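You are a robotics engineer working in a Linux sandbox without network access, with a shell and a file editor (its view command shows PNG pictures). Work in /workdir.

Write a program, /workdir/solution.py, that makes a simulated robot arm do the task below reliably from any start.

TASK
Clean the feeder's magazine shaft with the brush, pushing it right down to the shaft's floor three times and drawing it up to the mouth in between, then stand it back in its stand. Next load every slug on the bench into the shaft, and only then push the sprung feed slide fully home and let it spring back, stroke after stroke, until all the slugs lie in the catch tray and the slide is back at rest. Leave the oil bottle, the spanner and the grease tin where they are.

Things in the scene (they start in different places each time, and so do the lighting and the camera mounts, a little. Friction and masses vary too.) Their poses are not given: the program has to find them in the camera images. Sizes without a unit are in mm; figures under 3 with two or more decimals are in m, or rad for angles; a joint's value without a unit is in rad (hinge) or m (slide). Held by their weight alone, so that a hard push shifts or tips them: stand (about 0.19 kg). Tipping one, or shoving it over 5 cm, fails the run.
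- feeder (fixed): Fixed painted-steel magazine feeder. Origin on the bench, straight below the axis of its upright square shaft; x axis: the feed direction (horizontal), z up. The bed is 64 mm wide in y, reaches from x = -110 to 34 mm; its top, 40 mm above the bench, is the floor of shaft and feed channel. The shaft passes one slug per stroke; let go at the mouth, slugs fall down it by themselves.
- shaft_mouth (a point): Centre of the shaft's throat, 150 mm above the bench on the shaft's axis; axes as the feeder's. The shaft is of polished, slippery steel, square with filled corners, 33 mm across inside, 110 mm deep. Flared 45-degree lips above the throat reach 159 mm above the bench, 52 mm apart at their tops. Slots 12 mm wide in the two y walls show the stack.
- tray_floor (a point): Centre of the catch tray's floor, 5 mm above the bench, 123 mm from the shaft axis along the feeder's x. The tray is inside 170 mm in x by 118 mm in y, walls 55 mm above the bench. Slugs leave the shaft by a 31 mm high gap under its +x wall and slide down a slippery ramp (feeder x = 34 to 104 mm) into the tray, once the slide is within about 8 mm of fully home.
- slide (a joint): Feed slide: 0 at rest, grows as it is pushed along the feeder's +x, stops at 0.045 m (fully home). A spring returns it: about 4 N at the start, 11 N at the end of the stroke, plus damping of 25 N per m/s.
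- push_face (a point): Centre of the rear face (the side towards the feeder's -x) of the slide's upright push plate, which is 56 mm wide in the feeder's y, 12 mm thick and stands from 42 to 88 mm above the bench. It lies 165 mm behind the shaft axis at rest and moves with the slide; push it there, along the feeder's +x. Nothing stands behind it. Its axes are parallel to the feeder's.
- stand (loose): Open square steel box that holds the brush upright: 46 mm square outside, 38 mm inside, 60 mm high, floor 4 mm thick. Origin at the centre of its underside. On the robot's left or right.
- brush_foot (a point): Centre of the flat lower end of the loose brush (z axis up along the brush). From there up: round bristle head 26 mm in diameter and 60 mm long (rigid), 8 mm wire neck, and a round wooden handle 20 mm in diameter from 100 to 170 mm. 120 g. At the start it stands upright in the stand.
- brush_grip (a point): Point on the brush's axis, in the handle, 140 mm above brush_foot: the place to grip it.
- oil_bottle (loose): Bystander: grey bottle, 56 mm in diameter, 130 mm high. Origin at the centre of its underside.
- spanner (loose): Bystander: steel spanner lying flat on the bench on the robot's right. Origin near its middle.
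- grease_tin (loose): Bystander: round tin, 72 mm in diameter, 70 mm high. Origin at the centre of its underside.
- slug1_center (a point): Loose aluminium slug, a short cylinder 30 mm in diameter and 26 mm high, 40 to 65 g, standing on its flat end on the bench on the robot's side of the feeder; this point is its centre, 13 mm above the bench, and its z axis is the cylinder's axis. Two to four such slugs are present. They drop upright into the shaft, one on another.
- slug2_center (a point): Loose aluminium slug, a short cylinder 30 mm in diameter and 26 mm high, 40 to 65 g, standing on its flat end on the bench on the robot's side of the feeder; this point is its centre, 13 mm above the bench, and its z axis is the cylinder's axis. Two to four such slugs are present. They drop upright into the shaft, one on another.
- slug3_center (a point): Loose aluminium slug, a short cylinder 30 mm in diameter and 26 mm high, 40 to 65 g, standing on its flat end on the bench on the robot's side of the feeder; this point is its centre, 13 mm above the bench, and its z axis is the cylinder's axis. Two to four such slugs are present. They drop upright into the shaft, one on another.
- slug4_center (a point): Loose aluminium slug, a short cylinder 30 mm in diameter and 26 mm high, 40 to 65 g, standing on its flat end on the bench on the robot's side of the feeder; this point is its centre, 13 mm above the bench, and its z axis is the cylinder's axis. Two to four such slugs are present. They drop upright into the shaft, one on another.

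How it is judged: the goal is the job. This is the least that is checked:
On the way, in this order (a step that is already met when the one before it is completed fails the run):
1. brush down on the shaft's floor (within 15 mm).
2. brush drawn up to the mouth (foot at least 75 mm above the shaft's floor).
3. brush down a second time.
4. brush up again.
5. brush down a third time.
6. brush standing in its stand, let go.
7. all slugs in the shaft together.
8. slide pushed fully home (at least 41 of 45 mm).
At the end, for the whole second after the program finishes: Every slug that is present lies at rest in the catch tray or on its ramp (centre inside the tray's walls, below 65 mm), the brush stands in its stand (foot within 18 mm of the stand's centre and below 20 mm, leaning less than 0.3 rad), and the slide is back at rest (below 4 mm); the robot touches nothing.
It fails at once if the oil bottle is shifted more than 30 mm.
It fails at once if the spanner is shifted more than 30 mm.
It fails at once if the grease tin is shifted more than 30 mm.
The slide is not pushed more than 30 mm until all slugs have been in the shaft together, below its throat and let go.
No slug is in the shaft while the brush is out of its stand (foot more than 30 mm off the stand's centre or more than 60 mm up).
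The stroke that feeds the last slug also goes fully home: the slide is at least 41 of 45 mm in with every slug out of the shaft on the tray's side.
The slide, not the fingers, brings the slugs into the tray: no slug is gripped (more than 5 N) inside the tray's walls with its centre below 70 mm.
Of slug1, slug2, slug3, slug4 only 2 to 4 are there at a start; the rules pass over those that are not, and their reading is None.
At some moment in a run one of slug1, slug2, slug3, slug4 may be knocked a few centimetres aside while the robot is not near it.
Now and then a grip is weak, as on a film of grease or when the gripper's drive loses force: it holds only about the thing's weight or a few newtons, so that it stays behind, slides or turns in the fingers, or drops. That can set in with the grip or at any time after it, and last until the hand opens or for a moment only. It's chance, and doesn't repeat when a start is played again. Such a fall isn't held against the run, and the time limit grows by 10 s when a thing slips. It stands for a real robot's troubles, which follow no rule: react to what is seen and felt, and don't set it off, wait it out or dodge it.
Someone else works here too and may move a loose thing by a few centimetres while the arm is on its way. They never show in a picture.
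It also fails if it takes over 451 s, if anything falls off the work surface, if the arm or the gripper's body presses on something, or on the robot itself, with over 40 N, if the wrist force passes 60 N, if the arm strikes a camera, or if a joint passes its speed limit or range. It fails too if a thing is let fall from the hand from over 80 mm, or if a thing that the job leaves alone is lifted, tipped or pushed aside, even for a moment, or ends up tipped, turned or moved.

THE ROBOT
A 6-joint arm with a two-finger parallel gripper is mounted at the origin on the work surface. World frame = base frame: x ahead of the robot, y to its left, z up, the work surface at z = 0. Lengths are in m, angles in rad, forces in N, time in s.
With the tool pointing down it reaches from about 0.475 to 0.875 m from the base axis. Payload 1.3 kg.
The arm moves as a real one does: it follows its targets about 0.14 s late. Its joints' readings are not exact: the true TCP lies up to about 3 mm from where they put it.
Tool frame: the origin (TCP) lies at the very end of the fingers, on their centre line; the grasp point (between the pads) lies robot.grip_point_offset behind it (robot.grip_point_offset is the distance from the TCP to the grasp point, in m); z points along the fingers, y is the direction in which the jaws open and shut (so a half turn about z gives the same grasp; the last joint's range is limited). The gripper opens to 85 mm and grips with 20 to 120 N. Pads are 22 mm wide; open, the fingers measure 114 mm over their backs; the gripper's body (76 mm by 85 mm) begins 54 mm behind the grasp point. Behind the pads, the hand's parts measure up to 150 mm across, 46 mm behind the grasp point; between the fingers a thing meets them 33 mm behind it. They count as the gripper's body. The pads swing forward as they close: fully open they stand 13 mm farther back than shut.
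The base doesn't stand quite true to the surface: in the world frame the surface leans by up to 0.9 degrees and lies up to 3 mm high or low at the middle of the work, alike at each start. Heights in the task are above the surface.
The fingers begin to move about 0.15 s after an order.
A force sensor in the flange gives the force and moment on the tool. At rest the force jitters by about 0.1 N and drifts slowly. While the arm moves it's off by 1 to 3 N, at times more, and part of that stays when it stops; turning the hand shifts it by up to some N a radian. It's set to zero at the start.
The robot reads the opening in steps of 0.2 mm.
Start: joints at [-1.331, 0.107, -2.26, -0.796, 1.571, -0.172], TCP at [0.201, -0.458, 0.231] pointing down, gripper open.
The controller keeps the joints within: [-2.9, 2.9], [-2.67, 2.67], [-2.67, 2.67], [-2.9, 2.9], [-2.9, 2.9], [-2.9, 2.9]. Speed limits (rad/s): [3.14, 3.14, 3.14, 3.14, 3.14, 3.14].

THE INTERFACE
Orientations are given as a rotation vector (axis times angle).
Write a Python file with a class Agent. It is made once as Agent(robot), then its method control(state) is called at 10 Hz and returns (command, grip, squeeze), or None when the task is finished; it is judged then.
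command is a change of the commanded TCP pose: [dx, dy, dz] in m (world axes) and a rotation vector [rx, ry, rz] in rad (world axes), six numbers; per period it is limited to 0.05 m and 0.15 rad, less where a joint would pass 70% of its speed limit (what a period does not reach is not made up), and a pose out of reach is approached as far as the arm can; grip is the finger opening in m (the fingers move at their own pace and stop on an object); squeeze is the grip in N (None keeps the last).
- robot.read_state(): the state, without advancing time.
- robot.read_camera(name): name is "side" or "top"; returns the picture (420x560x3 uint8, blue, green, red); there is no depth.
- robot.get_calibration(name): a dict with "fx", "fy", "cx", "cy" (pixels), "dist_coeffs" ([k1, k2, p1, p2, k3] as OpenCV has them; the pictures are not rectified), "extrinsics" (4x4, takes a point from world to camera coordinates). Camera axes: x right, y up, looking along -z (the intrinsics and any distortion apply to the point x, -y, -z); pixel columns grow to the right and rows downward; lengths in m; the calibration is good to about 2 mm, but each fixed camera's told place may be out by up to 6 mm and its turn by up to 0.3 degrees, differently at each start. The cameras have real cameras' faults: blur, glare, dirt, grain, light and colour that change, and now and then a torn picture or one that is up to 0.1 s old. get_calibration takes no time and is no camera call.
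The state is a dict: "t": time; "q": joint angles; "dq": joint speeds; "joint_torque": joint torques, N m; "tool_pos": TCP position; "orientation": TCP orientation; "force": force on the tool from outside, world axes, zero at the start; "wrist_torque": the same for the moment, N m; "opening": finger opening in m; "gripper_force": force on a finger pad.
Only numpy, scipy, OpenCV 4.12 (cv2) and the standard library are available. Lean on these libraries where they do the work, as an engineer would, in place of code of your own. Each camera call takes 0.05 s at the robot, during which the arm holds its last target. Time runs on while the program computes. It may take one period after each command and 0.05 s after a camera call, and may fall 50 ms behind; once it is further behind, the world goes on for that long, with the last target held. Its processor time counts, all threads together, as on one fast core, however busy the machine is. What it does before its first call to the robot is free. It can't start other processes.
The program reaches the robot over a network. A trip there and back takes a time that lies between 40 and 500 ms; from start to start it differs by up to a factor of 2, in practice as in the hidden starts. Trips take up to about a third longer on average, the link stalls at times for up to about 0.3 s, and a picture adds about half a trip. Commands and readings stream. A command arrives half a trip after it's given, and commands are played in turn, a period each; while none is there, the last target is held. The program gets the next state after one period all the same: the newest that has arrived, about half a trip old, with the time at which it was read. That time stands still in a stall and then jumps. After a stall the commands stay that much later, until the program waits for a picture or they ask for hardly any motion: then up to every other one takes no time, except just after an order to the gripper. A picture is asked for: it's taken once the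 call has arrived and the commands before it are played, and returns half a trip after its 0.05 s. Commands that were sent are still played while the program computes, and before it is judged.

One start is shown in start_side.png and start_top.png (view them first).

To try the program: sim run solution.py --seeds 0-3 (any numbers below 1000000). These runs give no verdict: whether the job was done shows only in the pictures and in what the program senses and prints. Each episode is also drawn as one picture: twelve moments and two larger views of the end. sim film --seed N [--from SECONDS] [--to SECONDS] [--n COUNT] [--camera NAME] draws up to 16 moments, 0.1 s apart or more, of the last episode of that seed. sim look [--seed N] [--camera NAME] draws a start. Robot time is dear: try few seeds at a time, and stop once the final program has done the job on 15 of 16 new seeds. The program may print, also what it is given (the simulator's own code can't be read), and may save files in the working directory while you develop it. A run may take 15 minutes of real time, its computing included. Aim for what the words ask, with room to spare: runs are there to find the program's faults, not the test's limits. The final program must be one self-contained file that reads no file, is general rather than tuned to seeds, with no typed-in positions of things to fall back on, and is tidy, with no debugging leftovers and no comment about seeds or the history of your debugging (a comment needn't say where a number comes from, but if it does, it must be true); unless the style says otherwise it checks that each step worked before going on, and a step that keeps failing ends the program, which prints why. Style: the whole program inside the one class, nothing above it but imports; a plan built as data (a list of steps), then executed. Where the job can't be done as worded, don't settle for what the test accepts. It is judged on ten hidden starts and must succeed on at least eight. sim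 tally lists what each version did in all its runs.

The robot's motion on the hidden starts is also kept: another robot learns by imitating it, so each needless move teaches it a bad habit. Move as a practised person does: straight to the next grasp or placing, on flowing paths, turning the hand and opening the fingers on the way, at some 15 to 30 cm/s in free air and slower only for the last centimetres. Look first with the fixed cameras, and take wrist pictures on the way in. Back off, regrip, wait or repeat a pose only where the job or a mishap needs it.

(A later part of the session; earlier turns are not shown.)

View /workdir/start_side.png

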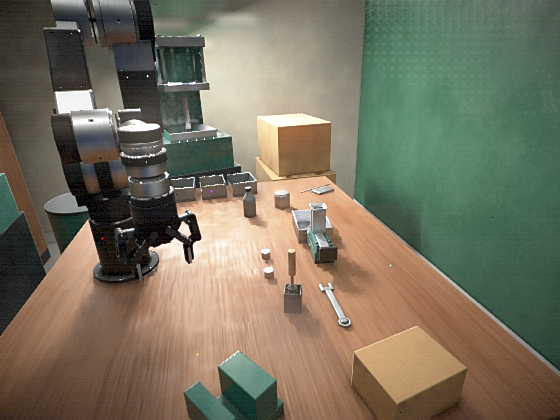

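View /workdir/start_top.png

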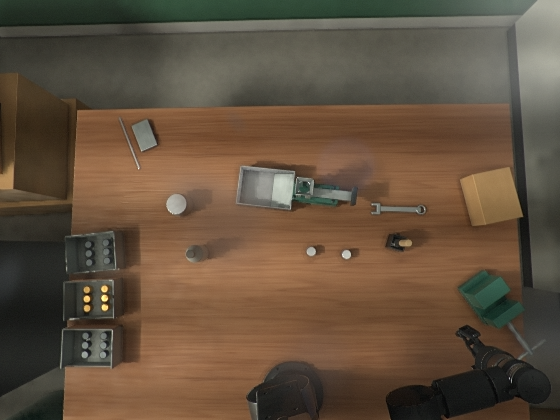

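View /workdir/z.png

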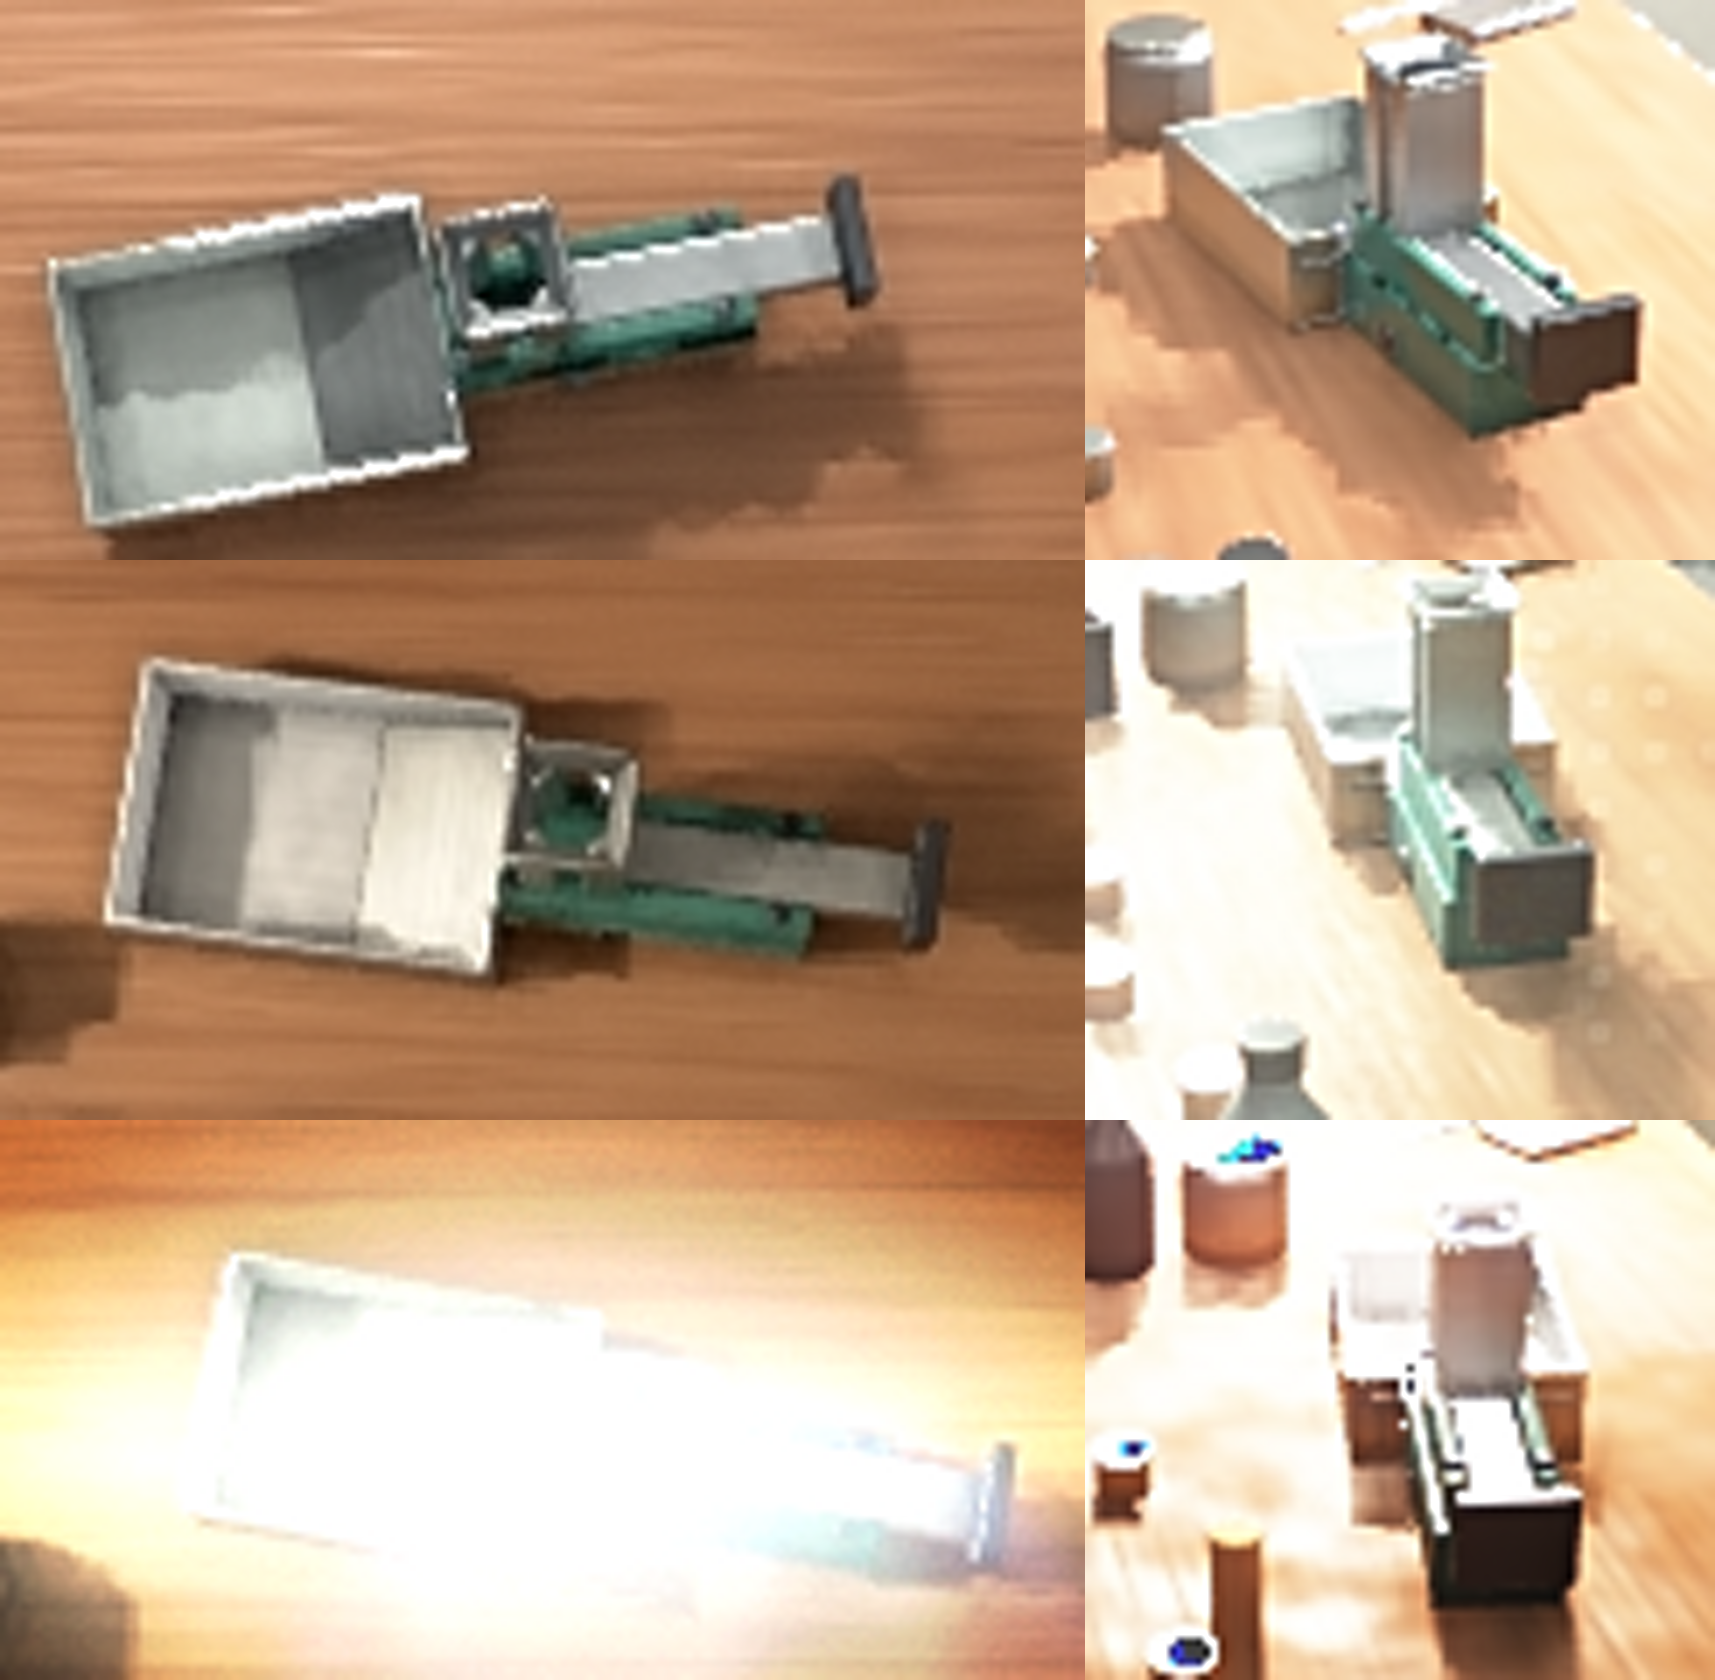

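```bash
cd /workdir; cat > per.py <<'E'
import numpy as np, cv2, pickle, glob, time
from scipy.optimize import minimize
from scipy.ndimage import map_coordinates
class P:
    def __init__(s,cal): s.cal=cal
    def project(s,cam,p):
        c=s.cal[cam];E=c['extrinsics'];q=p@E[:3,:3].T+E[:3,3]
        x=q[...,0]/-q[...,2];y=q[...,1]/q[...,2]
        k1,k2,p1,p2,k3=c['dist_coeffs'];r=x*x+y*y;g=1+r*(k1+r*(k2+r*k3))
        return np.stack([c['fx']*(x*g+2*p1*x*y+p2*(r+2*x*x))+c['cx'],c['fy']*(y*g+p1*(r+2*y*y)+2*p2*x*y)+c['cy']],-1)
    def plan(s,cam,img,z,x0,y0,nx,ny,res):
        X,Y=np.meshgrid(x0+res*np.arange(nx),y0+res*np.arange(ny),indexing='ij')
        uv=s.project(cam,np.stack([X,Y,np.full_like(X,z)],-1)).astype('f4')
        return cv2.remap(img,uv,None,cv2.INTER_CUBIC,borderMode=cv2.BORDER_REPLICATE)
def warmth(img):
    f=cv2.GaussianBlur(img.astype('f4'),(0,0),0.7)
    return (f[...,2]-f[...,0])/(f[...,2]+f[...,0]+20)
def unit(f,floor):
    g=np.dstack([cv2.Sobel(f,-1,0,1),cv2.Sobel(f,-1,1,0)])/8
    m=(g**2).sum(2)
    return g/np.sqrt(m+cv2.GaussianBlur(m,(0,0),5)+floor**2)[...,None]
def coarse(p,img):
    res=.004;x0,y0=.25,-.55
    G=unit(p.plan('top',warmth(img),.06,x0,y0,190,275,res),.002)
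    out=np.array([(211,62),(35,62),(35,32),(-110,32),(-110,16),(-153,16),(-153,28),(-165,28)],float)
    out=np.vstack([out,out[::-1]*[1,-1]])/1000
    best=(-1,)
    for a in np.radians(np.arange(0,360,4)):
        R=np.array([[np.cos(a),-np.sin(a)],[np.sin(a),np.cos(a)]])
        m=np.zeros((117,117),'u1');cv2.fillPoly(m,[np.int32(((out@R.T/res+58)*16)[:,::-1])],255,cv2.LINE_AA,4)
        m=cv2.GaussianBlur(m.astype('f4')/255,(0,0),.8)
        T=-np.dstack([cv2.Sobel(m,-1,0,1),cv2.Sobel(m,-1,1,0)])
        r=cv2.matchTemplate(G,T,cv2.TM_CCORR)/np.linalg.norm(T,axis=2).sum()
        _,v,_,l=cv2.minMaxLoc(r)
        if v>best[0]:best=(v,x0+res*(l[1]+58),y0+res*(l[0]+58),a)
    return best
if __name__=='__main__':
  res={}
  for f in sorted(glob.glob('data/s*.pkl')):
    d=pickle.load(open(f,'rb'));p=P(d['cal']);t=time.time()
    b=coarse(p,d['top'][0]);print(f,np.round(b,3),round(time.time()-t,2));res[f]=b
  pickle.dump(res,open('coarse.pkl','wb'))
E
python3 per.py
```

```text
data/s00.pkl [ 0.715  0.654 -0.022  1.396] 0.31
data/s01.pkl [0.713 0.638 0.05  1.745] 0.31
data/s02.pkl [ 0.681  0.642 -0.022  1.396] 0.3
data/s03.pkl [ 0.713  0.634 -0.03   1.606] 0.31
data/s04.pkl [0.67  0.654 0.002 1.396] 0.29
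data/s05.pkl [0.711 0.65  0.03  1.466] 0.31
data/s06.pkl [ 0.686  0.646 -0.018  1.536] 0.31
data/s07.pkl [0.696 0.65  0.038 1.466] 0.3
data/s08.pkl [0.7   0.638 0.046 1.676] 0.29
data/s09.pkl [ 0.676  0.662 -0.018  1.676] 0.29
data/s10.pkl [ 0.64   0.658 -0.026  1.466] 0.29
data/s11.pkl [ 0.403  0.598 -0.258  1.536] 0.29
data/s12.pkl [0.702 0.638 0.05  1.466] 0.28
data/s13.pkl [0.698 0.666 0.042 1.466] 0.29
data/s14.pkl [ 0.686  0.654 -0.01   1.745] 0.29
data/s15.pkl [0.698 0.65  0.034 1.396] 0.31
data/s16.pkl [ 0.667  0.642 -0.01   1.536] 0.32
data/s17.pkl [ 0.722  0.65  -0.03   1.536] 0.32
data/s18.pkl [0.697 0.642 0.026 1.396] 0.32
data/s19.pkl [0.708 0.646 0.046 1.396] 0.29
data/s20.pkl [ 0.715  0.638 -0.01   1.606] 0.3
data/s21.pkl [0.675 0.658 0.018 1.396] 0.3
data/s22.pkl [ 0.681  0.638 -0.034  1.606] 0.31
data/s23.pkl [0.628 0.65  0.014 1.396] 0.31
```

```bash
cd /workdir; cat > avg.py <<'E'
from per import *
C=pickle.load(open('coarse.pkl','rb'))
def place(pose,pts):
    c,s=np.cos(pose[2]),np.sin(pose[2]);R=np.array([[c,-s,0],[s,c,0],[0,0,1]])
    return pts@R.T+[pose[0],pose[1],0]
def seg(a,b,n=20): return np.linspace(a,b,n)/1000
rim=np.vstack([seg((40,60.5,55),(205,60.5,55)),seg((40,-60.5,55),(205,-60.5,55)),seg((209.5,-55,55),(209.5,55,55)),seg((36.5,-55,55),(36.5,-35,55),8),seg((36.5,55,55),(36.5,35,55),8)])
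plate=np.vstack([seg((-159,-26,88),(-159,26,88),14)])
A={z:[] for z in(.04,.055,.088,.155)};S=[];poses={}
for f,b in C.items():
    if '11' in f: continue
    d=pickle.load(open(f,'rb'));p=P(d['cal']);im=np.mean(d['top'],0).astype('f4')
    B=im[...,0];B=cv2.GaussianBlur(B,(0,0),.6)-cv2.GaussianBlur(B,(0,0),1.5)
    def cost(x):
        uv=p.project('top',place(x/[1000,1000,200],rim));return -map_coordinates(B,uv.T[::-1],order=3,prefilter=False).mean()
    x0=np.array(b[1:])*[1000,1000,200]
    r=min((minimize(cost,x0+e,method='Nelder-Mead',options=dict(initial_simplex=x0+e+np.vstack([np.zeros(3),2*np.eye(3)]))) for e in ([0,0,0],[2,0,4],[2,0,-4],[-2,0,0])),key=lambda r:r.fun)
    pose=r.x/[1000,1000,200];print(f,pose.round(4),round(r.fun,1));poses[f]=pose
    X,Y=np.meshgrid(np.arange(-190,230,.25),np.arange(-80,80,.25))
    for z in A:
        uv=p.project('top',place(pose,np.stack([X/1e3,Y/1e3,0*X+z],-1))).astype('f4')
        A[z].append(cv2.remap(im,uv,None,cv2.INTER_CUBIC))
o=[]
for z in (.055,.088,.155):
    m=np.mean(A[z],0).clip(0,255).astype('u1')
    for x in range(-180,230,20): cv2.line(m,((x+190)*4,0),((x+190)*4,12),(0,255,255));cv2.putText(m,str(x),((x+190)*4,25),0,.45,(0,255,255))
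    for y in range(-60,80,20): cv2.line(m,(0,(y+80)*4),(12,(y+80)*4),(0,255,255));cv2.putText(m,str(y),(14,(y+80)*4),0,.45,(0,255,255))
    cv2.drawMarker(m,(760,320),(0,0,255));cv2.rectangle(m,(25*4,52*4),(37*4,108*4),(0,0,255));cv2.rectangle(m,(164*4,54*4),(216*4,106*4),(0,0,255))
    o.append(m)
cv2.imwrite('z.png',np.vstack(o))
E
python3 avg.py
```

View /workdir/z.png

```text
data/s00.pkl [ 0.6535 -0.0213  1.3833] -16.2
data/s01.pkl [0.6398 0.0527 1.7392] -26.2
data/s02.pkl [ 0.6457 -0.0187  1.4207] -19.5
data/s03.pkl [ 0.636  -0.0286  1.6073] -16.7
data/s04.pkl [0.6563 0.0048 1.4078] -13.0
data/s05.pkl [0.654  0.031  1.4846] -19.5
data/s06.pkl [ 0.6446 -0.0161  1.5255] -21.1
data/s07.pkl [0.6495 0.0398 1.4654] -20.7
data/s08.pkl [0.6408 0.0459 1.6854] -18.1
data/s09.pkl [ 0.6643 -0.0179  1.6772] -20.3
data/s10.pkl [ 0.6593 -0.0259  1.4368] -15.8
data/s12.pkl [0.6368 0.0485 1.4447] -23.8
data/s13.pkl [0.6662 0.0424 1.4789] -19.3
data/s14.pkl [ 0.6537 -0.0072  1.7137] -20.7
data/s15.pkl [0.6506 0.0359 1.3912] -22.6
data/s16.pkl [ 0.6424 -0.0107  1.5104] -22.5
data/s17.pkl [ 0.6486 -0.0273  1.5197] -26.0
data/s18.pkl [0.6436 0.0254 1.4142] -17.4
data/s19.pkl [0.6489 0.0481 1.4038] -19.2
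data/s20.pkl [ 0.6398 -0.0061  1.5837] -22.1
data/s21.pkl [0.6608 0.0186 1.4186] -12.3
data/s22.pkl [ 0.6394 -0.0326  1.6253] -20.0
data/s23.pkl [0.6506 0.0122 1.4154] -23.7
```

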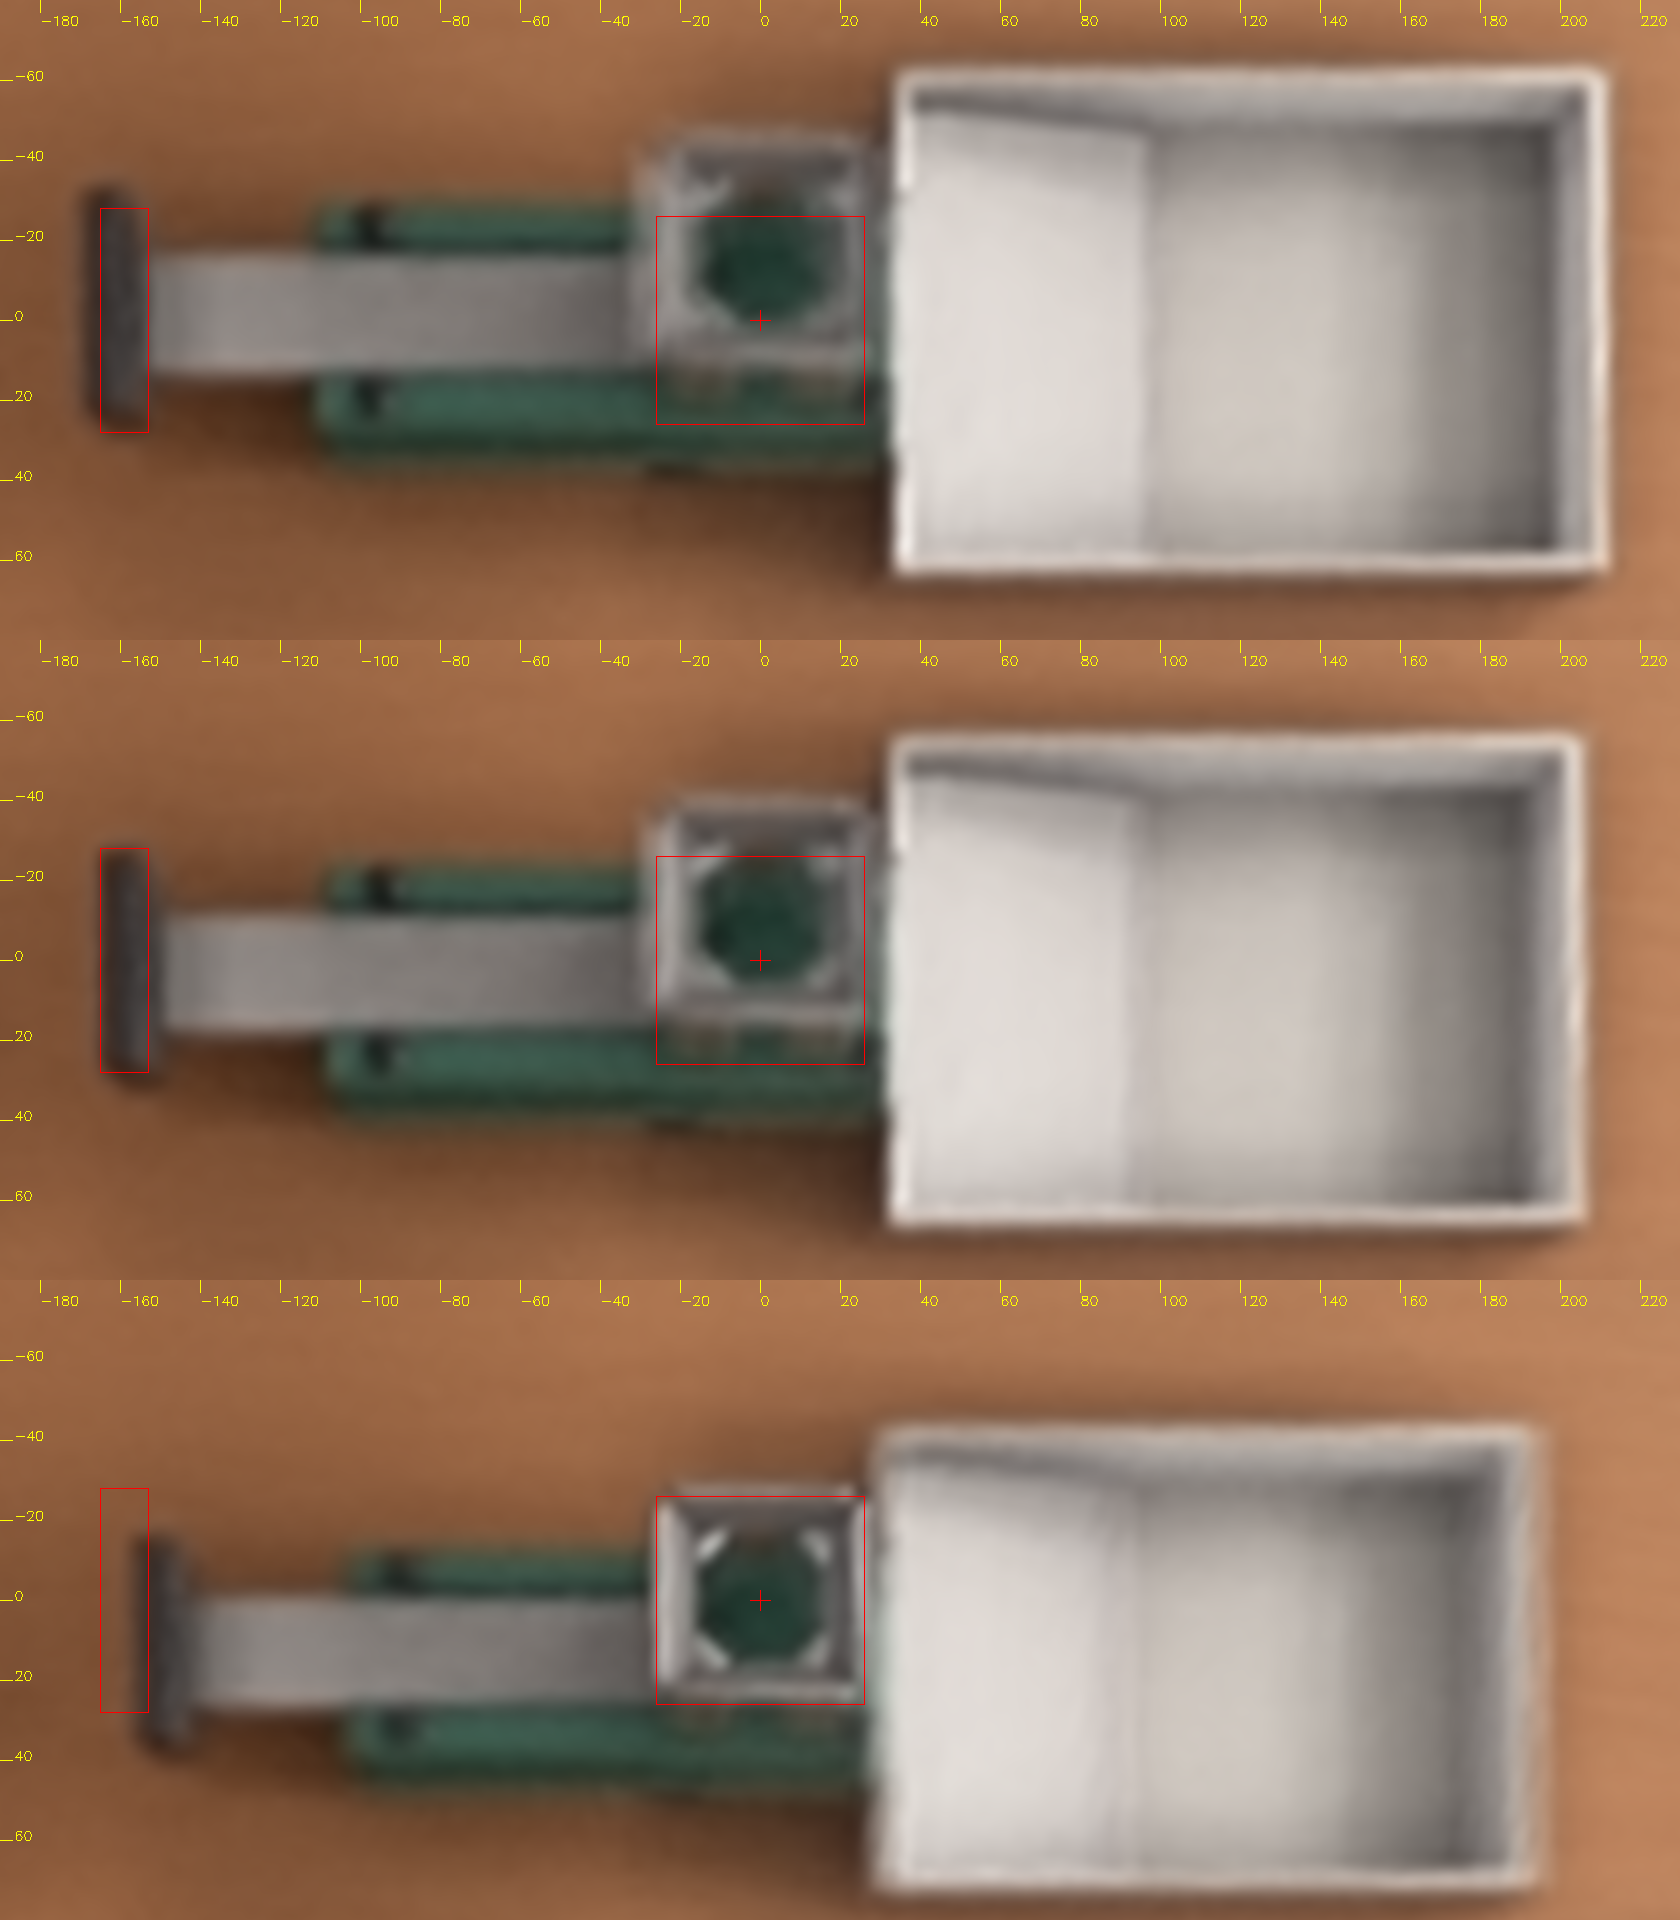

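```bash
cd /workdir; cat > exp1.py <<'E'
import numpy as np, pickle
from scipy.spatial.transform import Rotation as Ro
def down(yaw): return Ro.from_euler('z',yaw)*Ro.from_euler('x',np.pi)
class Agent:
    def __init__(s, robot):
        s.r=robot;s.g=None;s.log=[];s.pics=[];s.grip=.085
    def control(s, st):
        s.st=st
        if s.g is None:
            s.p=st['tool_pos'].copy();s.R=Ro.from_rotvec(st['orientation']);s.g=s.run()
        c=next(s.g,None)
        s.log.append(dict(st,cmd=s.p.copy(),rot=s.R.as_rotvec(),tag=s.tag))
        if c is None:
            pickle.dump((s.log,s.pics,{n:s.r.get_calibration(n) for n in('top','side')}),open('/workdir/exp1.pkl','wb'));return None
        return c,s.grip,40
    def to(s,p,R=None):
        R=s.R if R is None else R
        c=np.r_[p-s.p,(R*s.R.inv()).as_rotvec()];s.p=np.array(p);s.R=R;return c
    def move(s,p,R=None,v=.2):
        s.tag='move'
        p=np.array(p);p0=s.p;R0=s.R;R=R0 if R is None else R;w=(R*R0.inv()).as_rotvec()
        n=int(max(np.linalg.norm(p-p0)/v*15,np.linalg.norm(w)*15,3))
        for i in range(1,n+1):
            u=.5-.5*np.cos(np.pi*i/n);yield s.to(p0+u*(p-p0),Ro.from_rotvec(u*w)*R0)
    def wait(s,n):
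        s.tag='wait'
        for i in range(n): yield np.zeros(6)
    def snap(s):
        yield from s.wait(7)
        s.pics.append((s.r.read_camera('top'),s.r.read_camera('side'),s.r.read_state()))
    def touch(s,d,v,lim,mx):
        yield from s.wait(8)
        f0=s.st['force'].copy();d=np.array(d);s.tag='touch'
        for i in range(int(mx/v*10)):
            if -(s.st['force']-f0)@d>lim:break
            yield s.to(s.p+d*v/10)
        yield from s.wait(10)
        print('touch',s.p.round(4),s.st['tool_pos'].round(4),(s.st['force']-f0).round(1))
    def run(s):
        yield from s.wait(5)
        yield from s.move([.48,-.3,.27],down(0));yield from s.snap()
        yield from s.move([.48,-.3,.2]);yield from s.snap()
        yield from s.move([.48,-.17,.2]);yield from s.move([.48,-.17,.06]);yield from s.snap()
        yield from s.move([.48,-.17,.2]);yield from s.move([.65,-.027,.22]);yield from s.snap()
        s.grip=0
        for x,y in((.5,0),(.78,.2),(.78,-.2),(.48,-.42)):
            yield from s.move([x,y,.25]);yield from s.move([x,y,.014])
            yield from s.touch([0,0,-1],.004,6,.03)
            yield from s.move([x,y,.25])
        a=1.5197;d=np.array([np.cos(a),np.sin(a),0]);o=np.array([.6486,-.0273,0])
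        yield from s.move(o-d*.2+[0,0,.25],down(a));yield from s.move(o-d*.2+[0,0,.065]);yield from s.snap()
        yield from s.touch(d,.008,20,.09);yield from s.snap()
        yield from s.move(o-d*.2+[0,0,.065],v=.1)
        yield from s.wait(8)
E
sim run exp1.py --seeds 17
```

```text
seed 17: ran (85.0 s)
  peaks (forces smoothed over 0.04 s; joint_speed as a share of its limit): {'wrist_N': 35.5, 'joint_speed': 0.27}; upsets: ['slug4 knocked at 40.1 s']
  printed:
    touch [ 0.5     0.     -0.0024] [ 0.5013 -0.0045  0.0037] [-17.    2.2  27.2]
    touch [ 0.78   0.2   -0.008] [ 0.7823  0.1957 -0.0013] [-12.8  -2.4  13.8]
    touch [ 0.78  -0.2   -0.006] [ 0.7823 -0.2049  0.0009] [-11.8   3.3  14.5]
    touch [ 0.48 -0.42  0.  ] [ 0.4813 -0.4247  0.0062] [-14.   14.9  24.8]
    touch [ 0.6426 -0.1455  0.065 ] [ 0.6422 -0.1614  0.07  ] [ 13.6 -28.3 -17.9]
seed 17 drawn, picture: /workdir/pics/film_27_17.png
1 run
```

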